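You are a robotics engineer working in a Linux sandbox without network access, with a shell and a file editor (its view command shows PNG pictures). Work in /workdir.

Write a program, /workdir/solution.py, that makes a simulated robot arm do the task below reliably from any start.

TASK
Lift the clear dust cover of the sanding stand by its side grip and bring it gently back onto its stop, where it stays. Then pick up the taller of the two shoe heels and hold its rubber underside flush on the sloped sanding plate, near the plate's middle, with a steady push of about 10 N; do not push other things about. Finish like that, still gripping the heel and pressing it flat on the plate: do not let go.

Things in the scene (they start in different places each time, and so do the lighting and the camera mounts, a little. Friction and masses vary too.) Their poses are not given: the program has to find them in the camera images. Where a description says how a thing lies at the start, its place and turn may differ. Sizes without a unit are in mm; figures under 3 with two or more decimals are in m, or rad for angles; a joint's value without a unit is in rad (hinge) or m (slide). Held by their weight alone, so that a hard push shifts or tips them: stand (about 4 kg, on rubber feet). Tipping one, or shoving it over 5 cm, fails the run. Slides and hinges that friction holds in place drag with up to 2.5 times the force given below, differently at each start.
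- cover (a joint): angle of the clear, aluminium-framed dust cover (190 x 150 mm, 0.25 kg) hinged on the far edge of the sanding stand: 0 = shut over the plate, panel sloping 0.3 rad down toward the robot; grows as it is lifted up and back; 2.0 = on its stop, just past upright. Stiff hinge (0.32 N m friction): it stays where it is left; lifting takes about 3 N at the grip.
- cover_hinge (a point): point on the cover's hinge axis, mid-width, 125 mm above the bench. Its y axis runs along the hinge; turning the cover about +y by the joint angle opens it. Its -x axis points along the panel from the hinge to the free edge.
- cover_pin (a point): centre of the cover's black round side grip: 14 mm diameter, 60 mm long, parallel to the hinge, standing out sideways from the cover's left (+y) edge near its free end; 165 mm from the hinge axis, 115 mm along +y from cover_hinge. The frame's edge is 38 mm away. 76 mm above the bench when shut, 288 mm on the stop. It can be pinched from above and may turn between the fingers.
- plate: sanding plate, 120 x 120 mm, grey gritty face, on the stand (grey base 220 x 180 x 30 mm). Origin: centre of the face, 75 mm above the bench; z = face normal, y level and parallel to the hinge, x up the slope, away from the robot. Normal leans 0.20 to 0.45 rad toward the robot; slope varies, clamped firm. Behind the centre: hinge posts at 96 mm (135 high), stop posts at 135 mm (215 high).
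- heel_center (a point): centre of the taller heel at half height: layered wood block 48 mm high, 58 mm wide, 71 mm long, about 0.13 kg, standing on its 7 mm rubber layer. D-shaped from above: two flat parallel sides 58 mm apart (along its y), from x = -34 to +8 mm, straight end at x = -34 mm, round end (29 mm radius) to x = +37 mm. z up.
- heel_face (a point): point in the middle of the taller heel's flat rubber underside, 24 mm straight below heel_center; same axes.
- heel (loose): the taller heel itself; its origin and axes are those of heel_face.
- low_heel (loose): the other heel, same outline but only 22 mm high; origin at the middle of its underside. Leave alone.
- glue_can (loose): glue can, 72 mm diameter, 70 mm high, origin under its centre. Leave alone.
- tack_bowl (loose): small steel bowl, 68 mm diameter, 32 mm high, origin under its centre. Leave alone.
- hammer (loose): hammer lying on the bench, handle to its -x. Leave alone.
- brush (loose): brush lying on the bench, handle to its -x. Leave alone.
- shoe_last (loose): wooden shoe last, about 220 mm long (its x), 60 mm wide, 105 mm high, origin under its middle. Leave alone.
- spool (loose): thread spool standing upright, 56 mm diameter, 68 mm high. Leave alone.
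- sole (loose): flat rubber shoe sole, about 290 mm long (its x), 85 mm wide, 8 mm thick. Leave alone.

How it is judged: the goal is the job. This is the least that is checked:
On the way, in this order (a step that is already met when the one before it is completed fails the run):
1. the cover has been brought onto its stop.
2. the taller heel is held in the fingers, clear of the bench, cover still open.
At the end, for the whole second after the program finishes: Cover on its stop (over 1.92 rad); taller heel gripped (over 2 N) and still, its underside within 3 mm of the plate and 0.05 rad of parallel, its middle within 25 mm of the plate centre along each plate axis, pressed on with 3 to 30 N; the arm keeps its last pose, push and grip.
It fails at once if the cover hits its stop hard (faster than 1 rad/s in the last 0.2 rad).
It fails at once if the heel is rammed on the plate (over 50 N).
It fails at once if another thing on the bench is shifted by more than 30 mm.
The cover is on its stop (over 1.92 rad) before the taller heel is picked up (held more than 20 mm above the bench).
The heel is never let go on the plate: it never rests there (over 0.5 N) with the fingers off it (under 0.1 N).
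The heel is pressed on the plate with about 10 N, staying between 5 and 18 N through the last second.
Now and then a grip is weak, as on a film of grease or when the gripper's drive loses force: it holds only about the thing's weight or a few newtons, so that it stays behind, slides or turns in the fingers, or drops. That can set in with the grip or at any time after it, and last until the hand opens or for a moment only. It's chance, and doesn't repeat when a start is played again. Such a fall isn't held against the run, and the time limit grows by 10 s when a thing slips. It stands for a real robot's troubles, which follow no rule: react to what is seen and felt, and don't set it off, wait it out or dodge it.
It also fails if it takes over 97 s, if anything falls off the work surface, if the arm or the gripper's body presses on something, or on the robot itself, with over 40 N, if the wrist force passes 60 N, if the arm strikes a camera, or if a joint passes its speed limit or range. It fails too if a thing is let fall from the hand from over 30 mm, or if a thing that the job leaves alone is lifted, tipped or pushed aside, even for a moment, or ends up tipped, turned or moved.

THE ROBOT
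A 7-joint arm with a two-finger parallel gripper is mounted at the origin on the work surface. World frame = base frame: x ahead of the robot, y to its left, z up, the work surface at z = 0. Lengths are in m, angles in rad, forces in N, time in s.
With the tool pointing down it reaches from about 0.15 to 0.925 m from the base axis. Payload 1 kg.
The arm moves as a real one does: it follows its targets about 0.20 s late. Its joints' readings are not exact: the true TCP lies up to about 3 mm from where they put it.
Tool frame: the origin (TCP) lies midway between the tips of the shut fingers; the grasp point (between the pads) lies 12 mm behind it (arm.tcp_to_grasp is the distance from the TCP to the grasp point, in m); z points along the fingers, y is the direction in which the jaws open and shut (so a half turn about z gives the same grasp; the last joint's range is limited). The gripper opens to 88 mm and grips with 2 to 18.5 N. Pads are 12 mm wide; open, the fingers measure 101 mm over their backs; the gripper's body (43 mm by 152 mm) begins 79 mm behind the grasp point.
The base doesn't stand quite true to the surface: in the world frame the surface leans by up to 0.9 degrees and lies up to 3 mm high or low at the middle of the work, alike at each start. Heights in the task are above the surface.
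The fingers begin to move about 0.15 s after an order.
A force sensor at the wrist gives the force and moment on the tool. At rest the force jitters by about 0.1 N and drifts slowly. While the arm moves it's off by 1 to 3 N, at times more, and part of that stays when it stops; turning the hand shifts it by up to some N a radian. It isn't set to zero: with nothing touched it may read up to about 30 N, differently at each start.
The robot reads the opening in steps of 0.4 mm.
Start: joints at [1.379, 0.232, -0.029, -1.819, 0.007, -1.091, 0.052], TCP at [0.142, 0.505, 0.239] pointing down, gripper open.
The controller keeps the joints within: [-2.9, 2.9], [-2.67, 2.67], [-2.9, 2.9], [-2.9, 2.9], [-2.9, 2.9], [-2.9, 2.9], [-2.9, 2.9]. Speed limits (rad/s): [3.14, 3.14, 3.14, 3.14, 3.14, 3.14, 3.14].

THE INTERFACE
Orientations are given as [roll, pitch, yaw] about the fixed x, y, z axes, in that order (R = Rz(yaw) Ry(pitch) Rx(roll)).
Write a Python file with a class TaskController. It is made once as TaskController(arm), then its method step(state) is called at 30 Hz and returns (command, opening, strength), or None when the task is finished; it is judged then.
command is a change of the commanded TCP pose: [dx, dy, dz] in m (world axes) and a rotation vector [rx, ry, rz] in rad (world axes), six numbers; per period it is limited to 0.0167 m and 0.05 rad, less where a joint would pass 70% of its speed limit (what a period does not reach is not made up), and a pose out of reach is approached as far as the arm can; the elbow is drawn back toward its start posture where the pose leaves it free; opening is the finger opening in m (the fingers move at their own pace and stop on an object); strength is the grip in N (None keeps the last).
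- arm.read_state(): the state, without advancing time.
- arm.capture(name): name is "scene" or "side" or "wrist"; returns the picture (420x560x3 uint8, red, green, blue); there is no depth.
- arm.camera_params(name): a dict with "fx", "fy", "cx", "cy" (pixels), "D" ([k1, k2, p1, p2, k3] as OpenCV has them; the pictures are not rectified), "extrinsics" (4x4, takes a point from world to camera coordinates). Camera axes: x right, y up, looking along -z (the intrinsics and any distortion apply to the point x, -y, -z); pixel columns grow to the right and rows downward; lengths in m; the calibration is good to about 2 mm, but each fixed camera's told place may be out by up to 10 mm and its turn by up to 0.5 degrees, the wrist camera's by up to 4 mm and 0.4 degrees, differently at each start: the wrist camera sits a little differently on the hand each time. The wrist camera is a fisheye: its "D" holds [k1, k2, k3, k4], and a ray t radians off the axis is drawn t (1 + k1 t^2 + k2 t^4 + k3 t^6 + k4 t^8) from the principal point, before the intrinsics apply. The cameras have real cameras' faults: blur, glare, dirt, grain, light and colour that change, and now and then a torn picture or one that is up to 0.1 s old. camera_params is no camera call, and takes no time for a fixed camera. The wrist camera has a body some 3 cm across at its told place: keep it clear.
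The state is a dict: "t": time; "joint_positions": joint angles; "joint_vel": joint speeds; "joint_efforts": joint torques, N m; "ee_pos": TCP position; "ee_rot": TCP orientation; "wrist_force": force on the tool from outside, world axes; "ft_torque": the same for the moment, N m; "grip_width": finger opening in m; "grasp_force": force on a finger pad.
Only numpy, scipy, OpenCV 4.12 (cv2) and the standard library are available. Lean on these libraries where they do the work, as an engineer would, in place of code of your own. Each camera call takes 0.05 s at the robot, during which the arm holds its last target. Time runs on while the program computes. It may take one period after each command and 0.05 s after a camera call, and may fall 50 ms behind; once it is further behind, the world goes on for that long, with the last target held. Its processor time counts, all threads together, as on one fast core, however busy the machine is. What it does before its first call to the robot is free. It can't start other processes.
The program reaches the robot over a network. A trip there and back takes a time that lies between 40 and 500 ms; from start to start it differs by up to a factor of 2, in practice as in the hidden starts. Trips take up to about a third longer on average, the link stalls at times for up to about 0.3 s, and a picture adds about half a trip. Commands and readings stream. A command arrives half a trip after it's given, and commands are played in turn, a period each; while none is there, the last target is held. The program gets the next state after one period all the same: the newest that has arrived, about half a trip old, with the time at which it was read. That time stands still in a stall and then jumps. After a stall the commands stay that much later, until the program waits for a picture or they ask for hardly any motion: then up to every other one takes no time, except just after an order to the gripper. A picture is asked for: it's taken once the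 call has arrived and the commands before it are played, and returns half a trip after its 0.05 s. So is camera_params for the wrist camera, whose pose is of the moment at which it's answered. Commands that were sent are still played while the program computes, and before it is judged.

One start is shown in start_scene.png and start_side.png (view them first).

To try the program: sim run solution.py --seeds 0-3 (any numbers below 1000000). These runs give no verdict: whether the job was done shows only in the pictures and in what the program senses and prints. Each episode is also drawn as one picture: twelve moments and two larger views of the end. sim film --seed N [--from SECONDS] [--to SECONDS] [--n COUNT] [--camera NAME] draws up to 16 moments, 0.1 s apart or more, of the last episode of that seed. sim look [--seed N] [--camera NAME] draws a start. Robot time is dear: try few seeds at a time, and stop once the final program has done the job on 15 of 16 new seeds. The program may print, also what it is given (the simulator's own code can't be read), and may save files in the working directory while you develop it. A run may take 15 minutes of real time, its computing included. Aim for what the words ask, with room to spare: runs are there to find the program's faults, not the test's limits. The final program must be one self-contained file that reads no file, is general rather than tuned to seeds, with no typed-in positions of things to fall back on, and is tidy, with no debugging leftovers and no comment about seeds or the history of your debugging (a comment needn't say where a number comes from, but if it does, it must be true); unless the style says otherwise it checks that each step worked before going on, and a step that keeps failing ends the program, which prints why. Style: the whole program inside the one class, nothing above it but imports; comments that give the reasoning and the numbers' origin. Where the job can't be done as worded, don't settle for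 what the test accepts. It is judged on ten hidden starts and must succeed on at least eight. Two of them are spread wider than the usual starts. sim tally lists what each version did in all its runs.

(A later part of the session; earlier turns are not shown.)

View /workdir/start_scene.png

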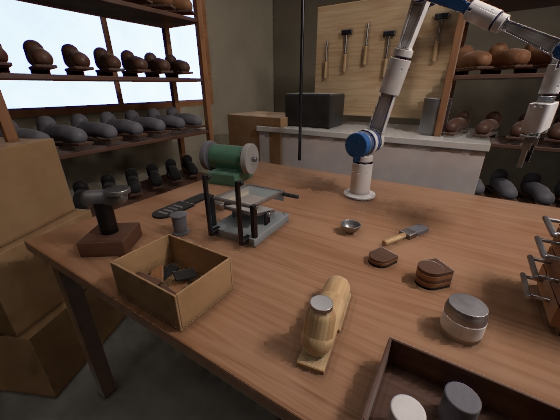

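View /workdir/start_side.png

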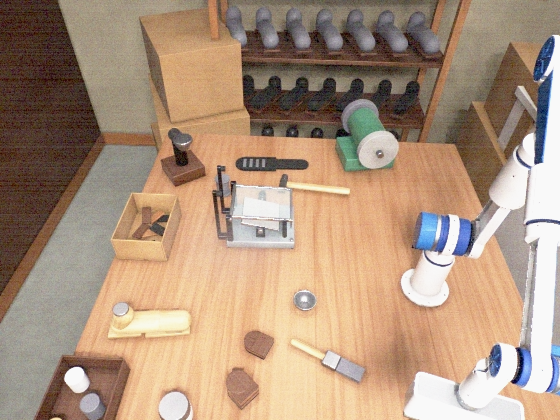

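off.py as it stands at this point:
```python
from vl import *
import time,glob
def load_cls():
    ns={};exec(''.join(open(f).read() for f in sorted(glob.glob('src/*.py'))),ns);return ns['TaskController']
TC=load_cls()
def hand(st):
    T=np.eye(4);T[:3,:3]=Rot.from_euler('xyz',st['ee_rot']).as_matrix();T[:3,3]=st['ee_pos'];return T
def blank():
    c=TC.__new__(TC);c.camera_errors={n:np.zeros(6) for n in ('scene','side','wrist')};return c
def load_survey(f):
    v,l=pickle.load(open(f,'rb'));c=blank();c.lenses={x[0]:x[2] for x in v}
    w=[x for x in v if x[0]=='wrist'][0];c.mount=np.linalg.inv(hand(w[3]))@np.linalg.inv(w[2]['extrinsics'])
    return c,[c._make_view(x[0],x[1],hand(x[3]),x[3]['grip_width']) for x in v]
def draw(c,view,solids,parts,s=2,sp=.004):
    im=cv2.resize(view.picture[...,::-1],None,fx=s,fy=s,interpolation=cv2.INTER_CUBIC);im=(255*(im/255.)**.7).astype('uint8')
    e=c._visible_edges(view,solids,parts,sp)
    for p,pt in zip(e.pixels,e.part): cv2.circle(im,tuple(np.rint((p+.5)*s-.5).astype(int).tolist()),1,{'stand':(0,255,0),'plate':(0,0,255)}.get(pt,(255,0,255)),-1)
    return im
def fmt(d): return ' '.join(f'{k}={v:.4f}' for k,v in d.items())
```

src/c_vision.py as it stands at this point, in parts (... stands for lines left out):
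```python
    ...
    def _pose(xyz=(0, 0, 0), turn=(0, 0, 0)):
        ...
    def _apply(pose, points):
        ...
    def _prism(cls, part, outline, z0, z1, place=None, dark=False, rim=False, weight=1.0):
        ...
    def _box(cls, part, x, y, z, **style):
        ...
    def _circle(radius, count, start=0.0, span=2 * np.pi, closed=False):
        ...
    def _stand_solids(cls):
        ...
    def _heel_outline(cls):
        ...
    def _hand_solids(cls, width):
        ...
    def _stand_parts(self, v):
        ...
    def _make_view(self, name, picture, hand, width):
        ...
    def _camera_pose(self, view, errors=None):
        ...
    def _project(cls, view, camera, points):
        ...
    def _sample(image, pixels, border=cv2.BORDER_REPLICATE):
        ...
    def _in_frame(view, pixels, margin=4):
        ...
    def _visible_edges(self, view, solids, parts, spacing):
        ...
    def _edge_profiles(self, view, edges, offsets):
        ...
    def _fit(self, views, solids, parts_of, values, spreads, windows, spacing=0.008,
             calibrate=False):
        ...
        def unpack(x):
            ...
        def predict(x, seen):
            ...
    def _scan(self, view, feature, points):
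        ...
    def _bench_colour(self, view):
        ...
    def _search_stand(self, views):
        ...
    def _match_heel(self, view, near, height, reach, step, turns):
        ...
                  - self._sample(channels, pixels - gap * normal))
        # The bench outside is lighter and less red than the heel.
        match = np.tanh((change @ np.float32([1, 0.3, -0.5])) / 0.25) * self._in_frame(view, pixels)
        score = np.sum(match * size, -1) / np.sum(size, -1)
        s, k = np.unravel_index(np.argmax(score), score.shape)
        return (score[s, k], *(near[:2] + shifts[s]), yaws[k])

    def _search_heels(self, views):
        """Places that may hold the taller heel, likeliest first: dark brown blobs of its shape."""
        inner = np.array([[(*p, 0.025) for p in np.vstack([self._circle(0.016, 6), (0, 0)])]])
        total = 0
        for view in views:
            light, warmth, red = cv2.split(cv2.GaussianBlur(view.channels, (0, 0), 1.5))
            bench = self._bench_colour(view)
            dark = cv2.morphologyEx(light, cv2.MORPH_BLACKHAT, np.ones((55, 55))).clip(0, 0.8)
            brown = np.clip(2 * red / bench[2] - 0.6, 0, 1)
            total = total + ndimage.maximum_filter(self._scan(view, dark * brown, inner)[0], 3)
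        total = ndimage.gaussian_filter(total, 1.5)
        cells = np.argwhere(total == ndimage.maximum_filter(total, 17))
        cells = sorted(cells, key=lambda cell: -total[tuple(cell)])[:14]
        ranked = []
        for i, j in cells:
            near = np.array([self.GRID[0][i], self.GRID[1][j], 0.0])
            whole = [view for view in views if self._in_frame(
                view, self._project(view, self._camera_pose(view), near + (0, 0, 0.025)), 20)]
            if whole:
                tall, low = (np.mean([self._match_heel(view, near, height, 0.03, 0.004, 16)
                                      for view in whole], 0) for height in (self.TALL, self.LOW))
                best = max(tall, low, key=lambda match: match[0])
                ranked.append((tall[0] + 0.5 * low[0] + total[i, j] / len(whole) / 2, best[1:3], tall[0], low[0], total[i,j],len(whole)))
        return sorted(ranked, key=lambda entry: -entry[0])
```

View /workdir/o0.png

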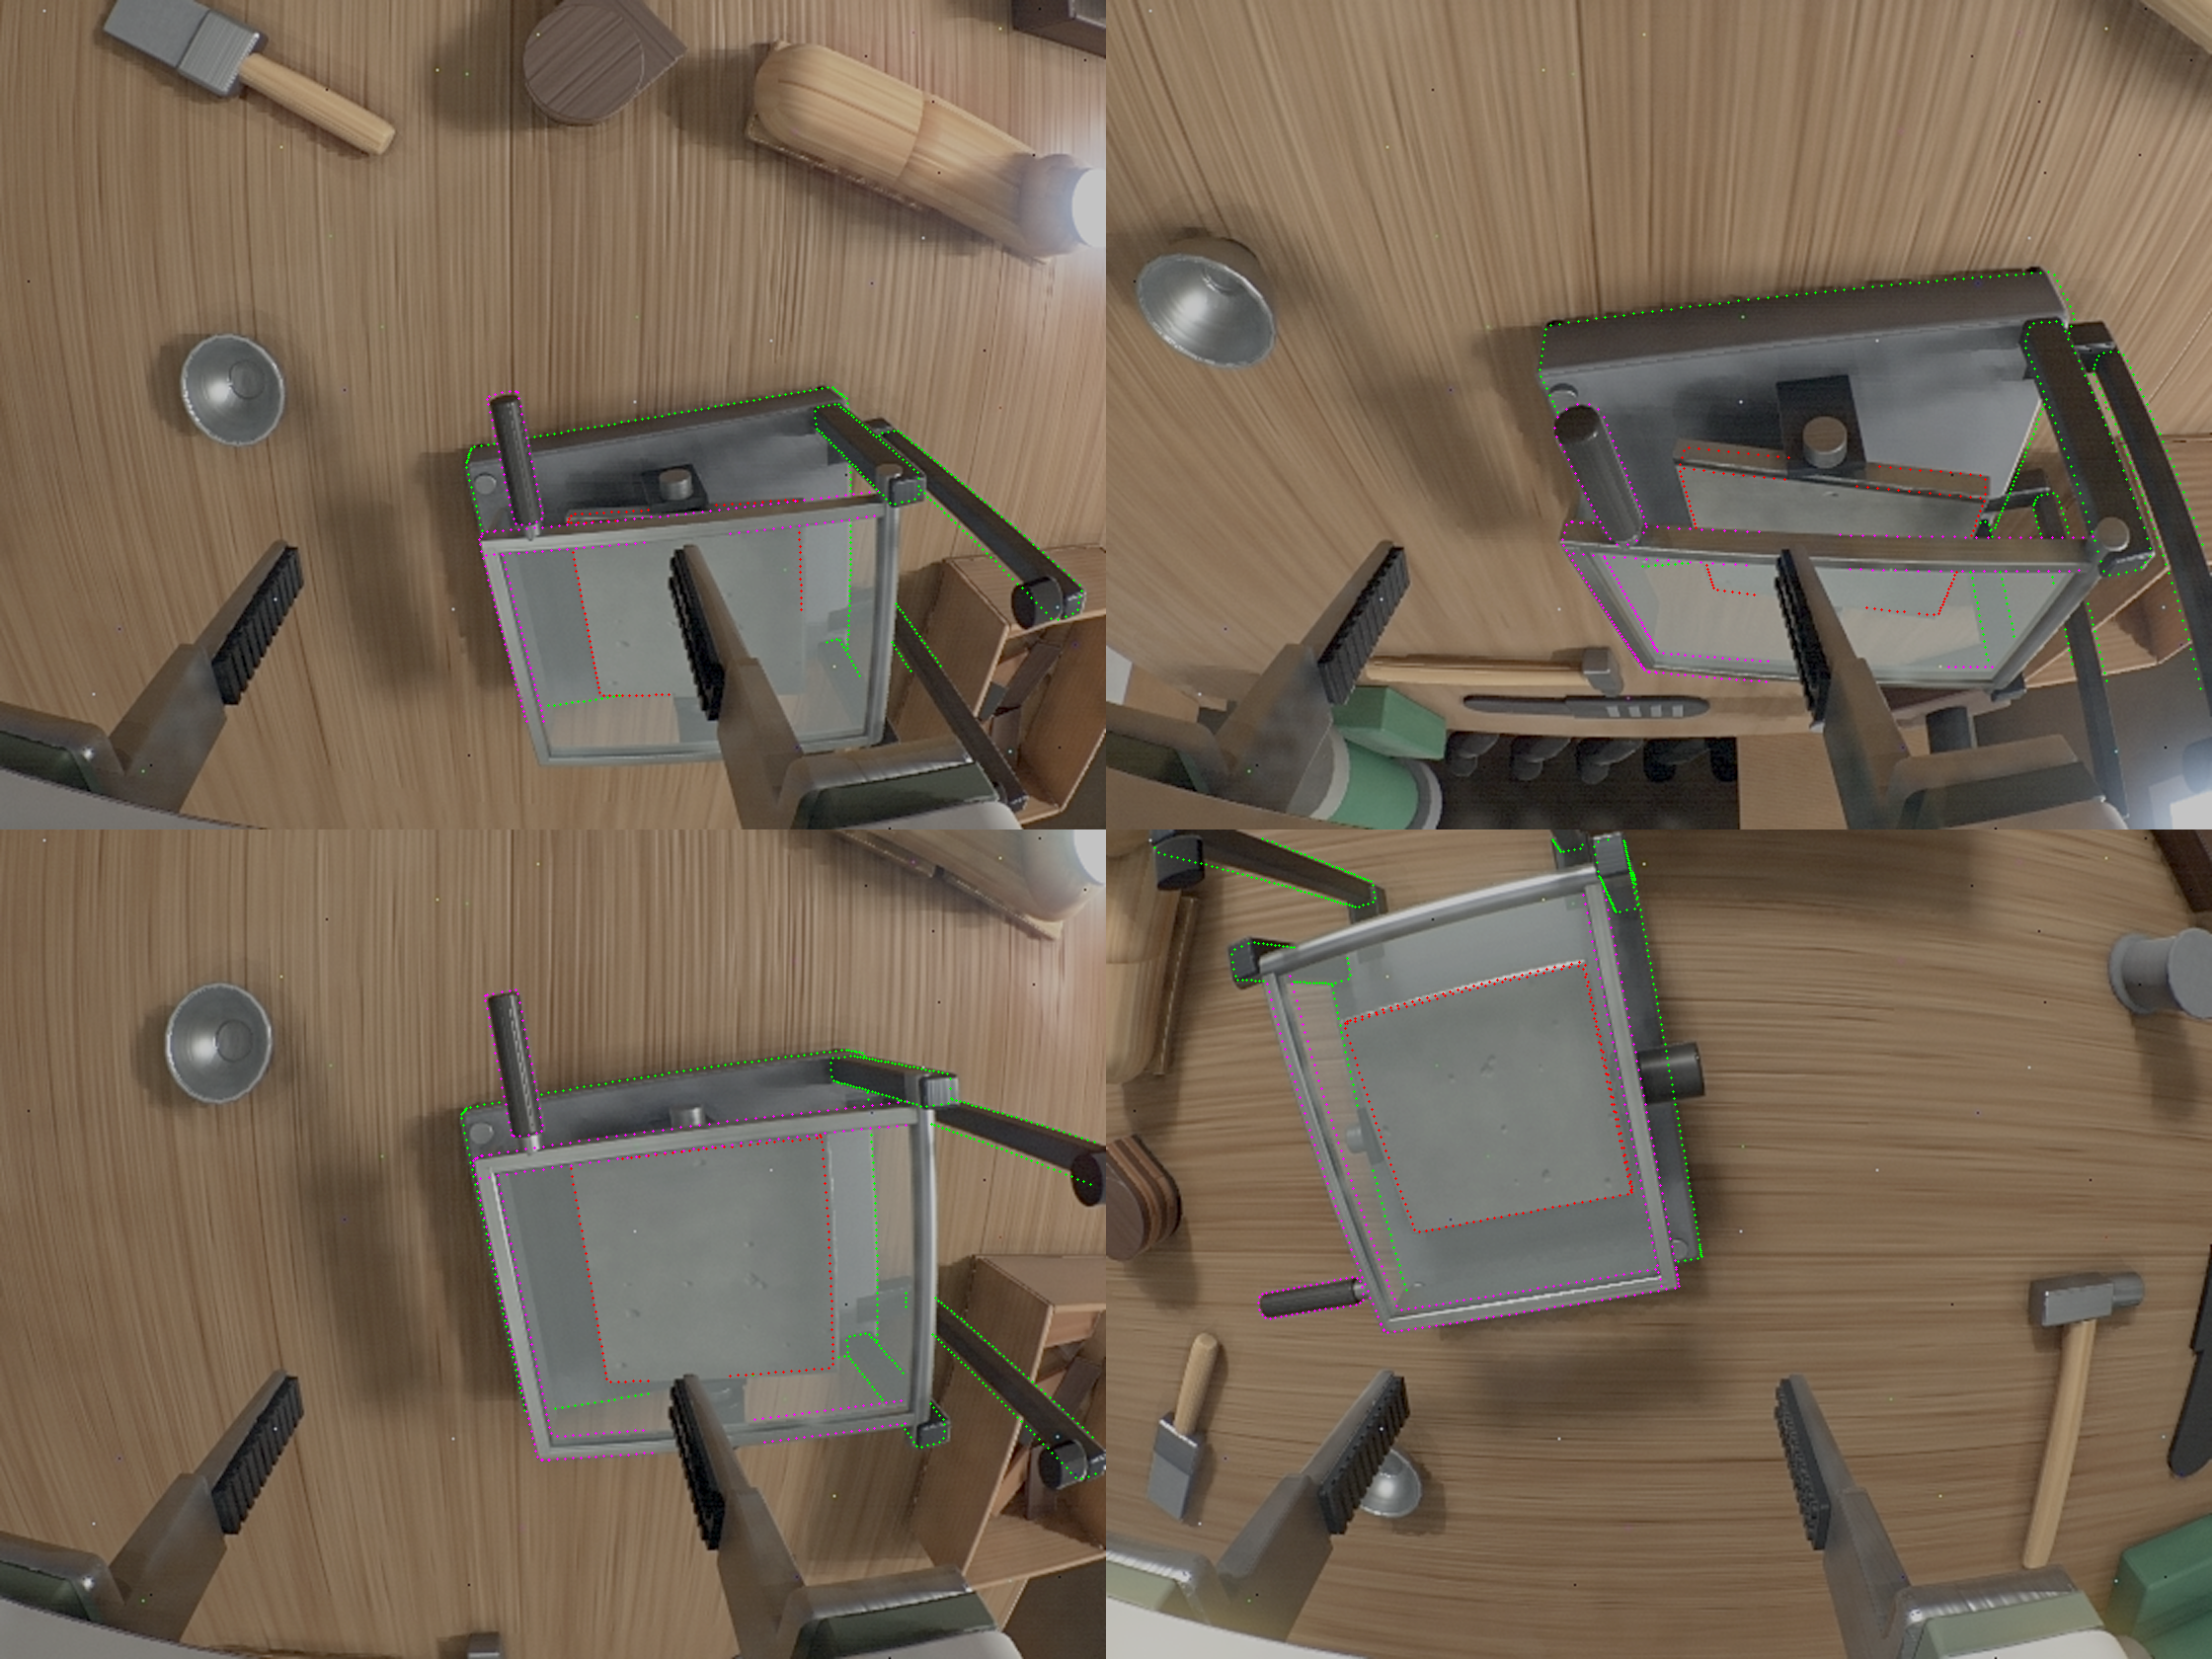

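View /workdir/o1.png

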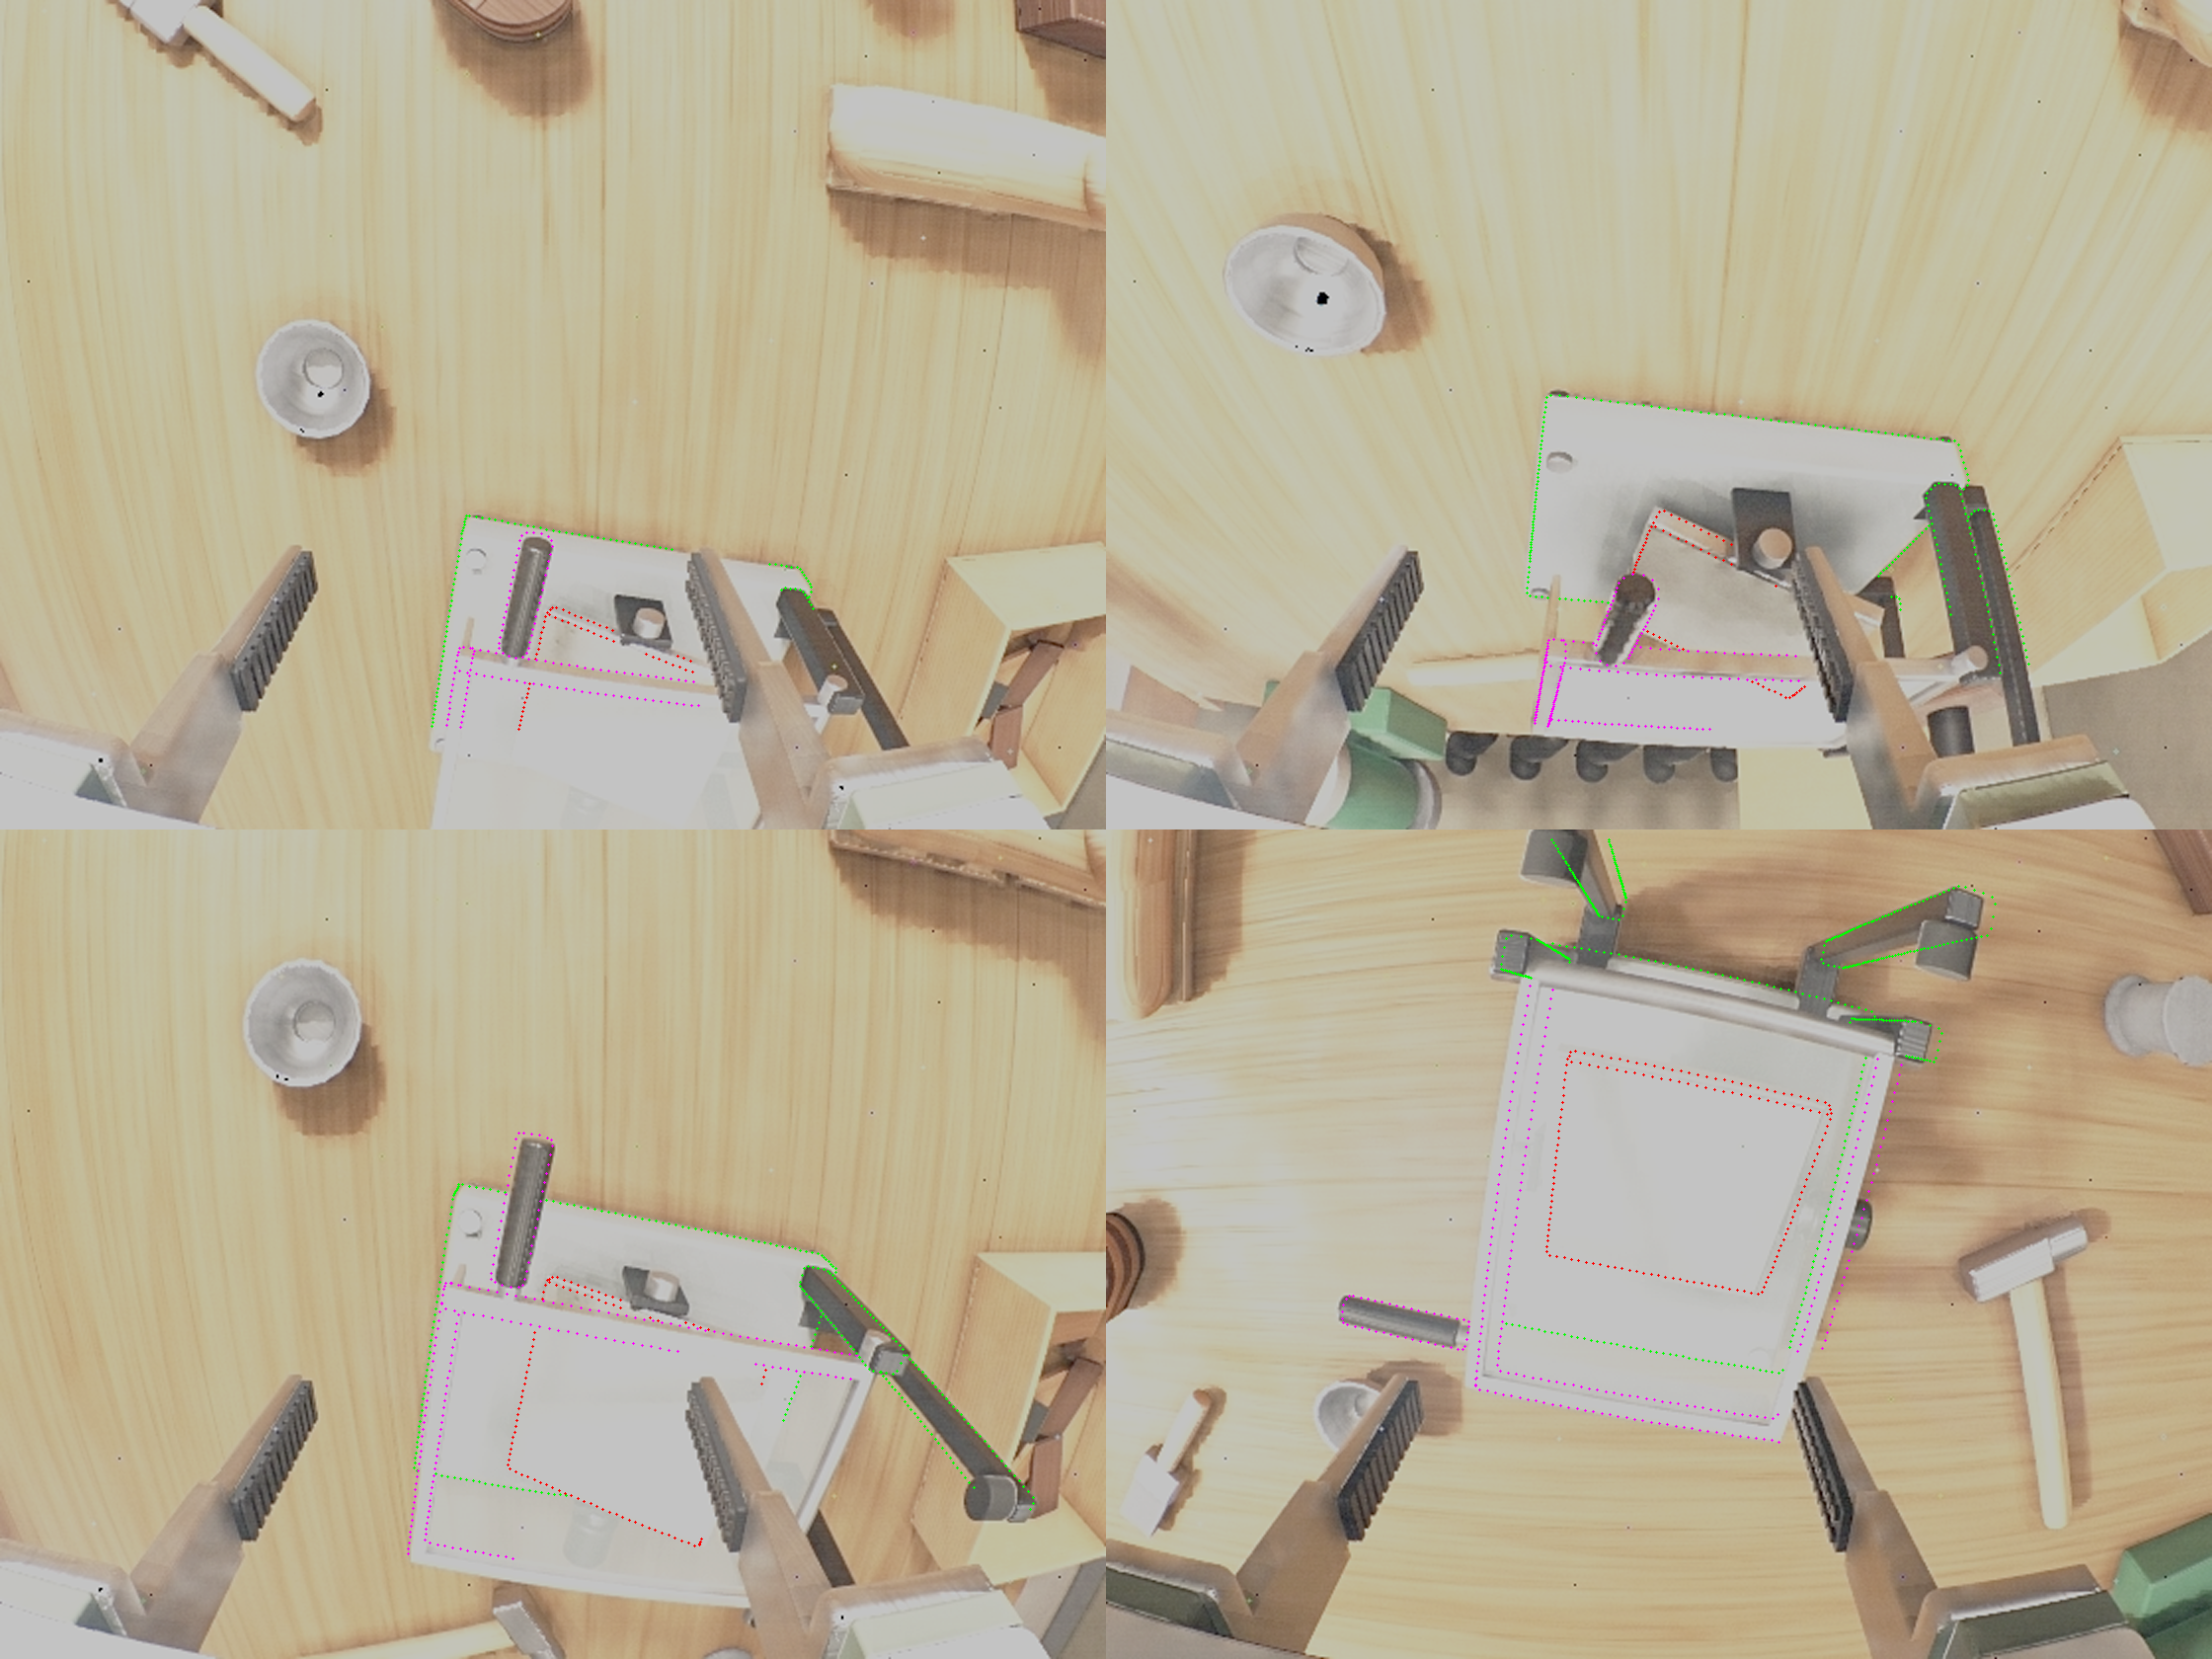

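```bash
cd /workdir; cat > fixed.py <<'E'
import numpy as np,pickle,time,hashlib
class TaskController:
    def __init__(s,arm):
        v=[]
        for n in ['scene','side','scene','side','wrist']:
            im=arm.capture(n);v.append((n,im,arm.camera_params(n),arm.read_state()))
        h=hashlib.md5(v[0][1].tobytes()).hexdigest()[:6];print(h,v[-1][3]['t'])
        pickle.dump((v,[]),open(f'data/fixed_{h}.pkl','wb'))
    def step(s,st): return None
E
sim run fixed.py --seeds 2-13 | grep -v peaks | paste - - - | head -14
cat > t2.py <<'E'
from off import *
ims=[];ims2=[]
for f in sorted(glob.glob('data/fixed_*'))+sorted(glob.glob('data/survey*')):
    c,V=load_survey(f)
    x,y,yaw=c._search_stand(V[:2])
    S=c._stand_solids();v=dict(x=x,y=y,z=0,yaw=yaw,lean_x=0,lean_y=0,slope=.32,angle=.15)
    v,q=c._fit(V[:2],S,c._stand_parts,v,dict(x=.02,y=.02,yaw=.1,angle=.15),(3,2,1),.012,True);print(f,np.array([x,y,yaw]),np.array([v[k] for k in ('x','y','yaw','angle')]),fmt(q))
    c.stand=v
    R=c._search_heels(V[:2])
    for view,L in zip(V[:2],(ims,ims2)):
        im=draw(c,view,S,c._stand_parts(v),1,.02)
        for k,r in enumerate(R[:4]):
            p=c._project(view,view.pose,np.r_[r[1],.03]).astype(int);cv2.putText(im,str(k),tuple(p.tolist()),0,.6,(255,255,0),2)
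        L.append(im[120:])
    for r in R[:4]: print('    ',np.hstack(r))
cv2.imwrite('o0.png',mont(ims,3));cv2.imwrite('o1.png',mont(ims2,3))
E
python3 - <<'E'
import re
s=open('/workdir/src/c_vision.py').read()
a=s.index('    def _search_heels')
s=s[:a]+'''    def _search_heels(self, views):
        """Places that may hold the taller heel, likeliest first: brown blobs of a heel's shape."""
        inner = np.array([[(*p, 0.025) for p in np.vstack([self._circle(0.016, 6), (0, 0)])]])
        ring = np.array([[(*p, 0.025) for p in self._circle(0.065, 16)]])
        total = cameras = 0
        for view in views:
            light, _, red = cv2.split(cv2.GaussianBlur(view.channels, (0, 0), 1.5))
            dark = cv2.morphologyEx(light, cv2.MORPH_BLACKHAT, np.ones((55, 55))).clip(0, 0.6)
            brown = np.clip(2 * red / self._bench_colour(view)[2] - 0.6, 0, 1)
            blob = self._scan(view, dark * brown, inner) - self._scan(view, dark, ring)
            total = total + ndimage.maximum_filter(blob[0], 3)
        total = ndimage.gaussian_filter(total, 1.5)
        cells = np.argwhere(total == ndimage.maximum_filter(total, 15))
        cells = sorted(cells, key=lambda cell: -total[tuple(cell)])[:10]
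        ranked = []
        for i, j in cells:
            near = np.array([self.GRID[0][i], self.GRID[1][j], 0.0])
            whole = [view for view in views if self._in_frame(
                view, self._project(view, self._camera_pose(view), near + (0, 0, 0.025)), 20)]
            if whole:
                tall, low = (np.mean([self._match_heel(view, near, height, 0.021, 0.003, 16)
                                      for view in whole], 0) for height in (self.TALL, self.LOW))
                best = max(tall, low, key=lambda match: match[0])
                ranked.append((tall[0] + total[i, j] / len(whole), best[1:3], tall[0], low[0], total[i,j],len(whole)))
        return sorted(ranked, key=lambda entry: -entry[0])

'''
open('/workdir/src/c_vision.py','w').write(s)
E
python3 t2.py
```

View /workdir/o0.png

```text
seed 2: ran (2.26 s)	  printed:	    45dff3 0.9167
seed 3: ran (2.78 s)	  printed:	    2a889b 1.4083
seed 4: ran (2.8 s)	  printed:	    aba550 1.425
seed 5: ran (2.34 s)	  printed:	    ca3f04 1.0
seed 6: ran (2.37 s)	  printed:	    9daf40 1.025
seed 7: ran (2.65 s)	  printed:	    fd3c41 1.2833
seed 8: ran (2.38 s)	  printed:	    76b1c2 1.025
seed 9: ran (2.64 s)	  printed:	    3a3498 1.2833
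seed 10: ran (2.33 s)	  printed:	    03468e 0.9917
seed 11: ran (2.74 s)	  printed:	    bffc9d 1.375
seed 12: ran (2.57 s)	  printed:	    d33821 1.2083
seed 13: ran (2.43 s)	  printed:	    fa7b56 1.075
12 run		
data/fixed_03468e.pkl [ 0.55  -0.155 -0.16 ] [ 0.5449 -0.1599 -0.1385  0.0519] cover=0.4703 plate=0.2902 stand=0.5266
     [0.9453 0.516  0.3405 0.6542 0.5795 0.5823 2.    ]
     [0.6617 0.54   0.238  0.4227 0.5875 0.4781 2.    ]
     [ 0.6581  0.7805 -0.47    0.459   0.4538  0.3982  2.    ]
     [0.6314 0.658  0.3635 0.3386 0.3352 0.5855 2.    ]
data/fixed_2a889b.pkl [ 0.53 -0.27 -0.  ] [ 0.5298 -0.2777  0.0333  0.132 ] cover=0.3988 plate=0.2788 stand=0.5574
     [0.8971 0.4805 0.1505 0.5856 0.6909 0.6229 2.    ]
     [ 0.8369  0.649  -0.25    0.5406  0.7071  0.5925  2.    ]
     [0.8057 0.338  0.468  0.3577 0.6887 0.448  1.    ]
     [0.7941 0.81   0.377  0.4536 0.456  0.6809 2.    ]
data/fixed_3a3498.pkl [ 0.585 -0.135  0.08 ] [ 0.5799 -0.1542  0.1159  0.2763] cover=0.3783 plate=0.3059 stand=0.5622
     [1.1677 0.5175 0.289  0.78   0.5836 0.7754 2.    ]
     [0.9759 0.783  0.453  0.2461 0.3306 0.7298 1.    ]
     [0.8284 0.5205 0.1665 0.4742 0.646  0.7084 2.    ]
     [0.7862 0.8095 0.123  0.4351 0.5157 0.7021 2.    ]
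data/fixed_45dff3.pkl [ 0.46  -0.275 -0.16 ] [ 0.4534 -0.2873 -0.1633  0.2156] cover=0.4184 plate=0.3274 stand=0.5688
     [1.1389 0.505  0.379  0.4951 0.705  0.6438 1.    ]
     [1.0971 0.448  0.1825 0.7961 0.7134 0.6019 2.    ]
     [0.9127 0.791  0.476  0.3433 0.3634 0.5694 1.    ]
     [0.8604 0.827  0.363  0.5234 0.5117 0.6741 2.    ]
data/fixed_76b1c2.pkl [ 0.545 -0.09   0.08 ] [ 0.5452 -0.0951  0.114   0.1381] cover=0.4036 plate=0.2345 stand=0.6038
     [0.9803 0.4845 0.2815 0.6531 0.685  0.6544 2.    ]
     [0.9095 0.8225 0.352  0.557  0.5329 0.7049 2.    ]
     [0.8424 0.532  0.186  0.5372 0.7655 0.6104 2.    ]
     [ 0.7338  0.657  -0.0465  0.4851  0.6596  0.4974  2.    ]
data/fixed_9daf40.pkl [ 0.55 -0.2  -0.08] [ 0.5479 -0.1996 -0.05    0.2004] cover=0.3973 plate=0.2309 stand=0.5480
     [0.897  0.427  0.438  0.5652 0.6019 0.3318 1.    ]
     [ 0.8423  0.6695 -0.1665  0.5492  0.7104  0.5863  2.    ]
     [ 0.7426  0.854  -0.2545  0.4483  0.578   0.5887  2.    ]
     [0.7017 0.5515 0.1975 0.4665 0.481  0.4704 2.    ]
data/fixed_aba550.pkl [ 0.55  -0.105 -0.16 ] [ 0.5461 -0.108  -0.1616  0.1261] cover=0.4787 plate=0.2777 stand=0.5259
     [1.3934 0.787  0.345  0.6177 0.6384 0.7757 1.    ]
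     [1.2393 0.509  0.379  0.5525 0.6602 0.6868 1.    ]
     [1.1003 0.683  0.381  0.4223 0.4231 0.6781 1.    ]
     [1.0451 0.461  0.2635 0.6905 0.7315 0.7093 2.    ]
data/fixed_bffc9d.pkl [ 0.5  -0.26 -0.16] [ 0.4976 -0.2658 -0.1832  0.2811] cover=0.4091 plate=0.2733 stand=0.5391
     [0.9807 0.795  0.446  0.2842 0.3339 0.6965 1.    ]
     [0.957  0.5305 0.1375 0.6376 0.5423 0.6387 2.    ]
     [0.9218 0.4635 0.3175 0.6166 0.7494 0.6105 2.    ]
     [0.843  0.818  0.367  0.4827 0.4651 0.7205 2.    ]
data/fixed_ca3f04.pkl [ 0.55 -0.02 -0.08] [ 0.5466 -0.0244 -0.0792  0.1224] cover=0.3531 plate=0.1802 stand=0.5547
     [1.2027 0.775  0.38   0.3758 0.444  0.8268 1.    ]
     [0.983  0.4835 0.177  0.6497 0.5625 0.6665 2.    ]
     [0.8843 0.52   0.318  0.5479 0.7891 0.6727 2.    ]
     [ 0.8562  0.675  -0.008   0.5093  0.5238  0.6938  2.    ]
data/fixed_d33821.pkl [ 0.555 -0.09  -0.08 ] [ 0.551  -0.0941 -0.1198  0.0777] cover=0.4434 plate=0.2379 stand=0.5647
     [0.9759 0.5325 0.214  0.5989 0.7977 0.754  2.    ]
     [0.9438 0.5195 0.3905 0.5467 0.5397 0.7941 2.    ]
     [0.6566 0.6425 0.387  0.4522 0.4831 0.4089 2.    ]
     [ 0.6325  0.832  -0.446   0.3423  0.4431  0.5804  2.    ]
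data/fixed_fa7b56.pkl [ 0.54 -0.17 -0.08] [ 0.5351 -0.1762 -0.0931  0.2941] cover=0.4918 plate=0.2716 stand=0.5629
     [1.0397 0.564  0.405  0.4952 0.368  0.5445 1.    ]
     [1.0018 0.61   0.2825 0.7133 0.5411 0.5769 2.    ]
     [0.9218 0.8065 0.3455 0.5669 0.5369 0.7097 2.    ]
     [0.8618 0.509  0.41   0.2688 0.5312 0.593  1.    ]
data/fixed_fd3c41.pkl [ 0.48  -0.025 -0.16 ] [ 0.4748 -0.0352 -0.1053  0.2808] cover=0.3976 plate=0.2841 stand=0.5845
     [0.9881 0.5035 0.215  0.6227 0.7572 0.7309 2.    ]
     [0.8781 0.394  0.3585 0.6181 0.5854 0.5202 2.    ]
     [0.7886 0.8215 0.3575 0.539  0.5261 0.4993 2.    ]
     [ 0.7765  0.6    -0.018   0.49    0.6519  0.5729  2.    ]
data/survey_0.pkl [ 0.585 -0.03   0.16 ] [ 0.5871 -0.0372  0.1841  0.147 ] cover=0.3914 plate=0.2532 stand=0.5333
     [1.0022 0.774  0.389  0.3484 0.2649 0.6538 1.    ]
     [0.8371 0.516  0.2455 0.5441 0.5153 0.5861 2.    ]
     [0.799  0.507  0.3495 0.4874 0.6677 0.6231 2.    ]
     [0.7987 0.616  0.428  0.4911 0.4246 0.3076 1.    ]
data/survey_1.pkl [ 0.545 -0.12  -0.16 ] [ 0.5452 -0.1216 -0.1936  0.2867] cover=0.4074 plate=0.2504 stand=0.5691
     [1.0935 0.4855 0.287  0.7269 0.5788 0.7331 2.    ]
     [0.9697 0.582  0.396  0.3083 0.3393 0.6614 1.    ]
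     [ 0.8465  0.6785 -0.1185  0.5942  0.6047  0.5047  2.    ]
     [ 0.6202  0.77   -0.2825  0.4142  0.3631  0.4121  2.    ]
```

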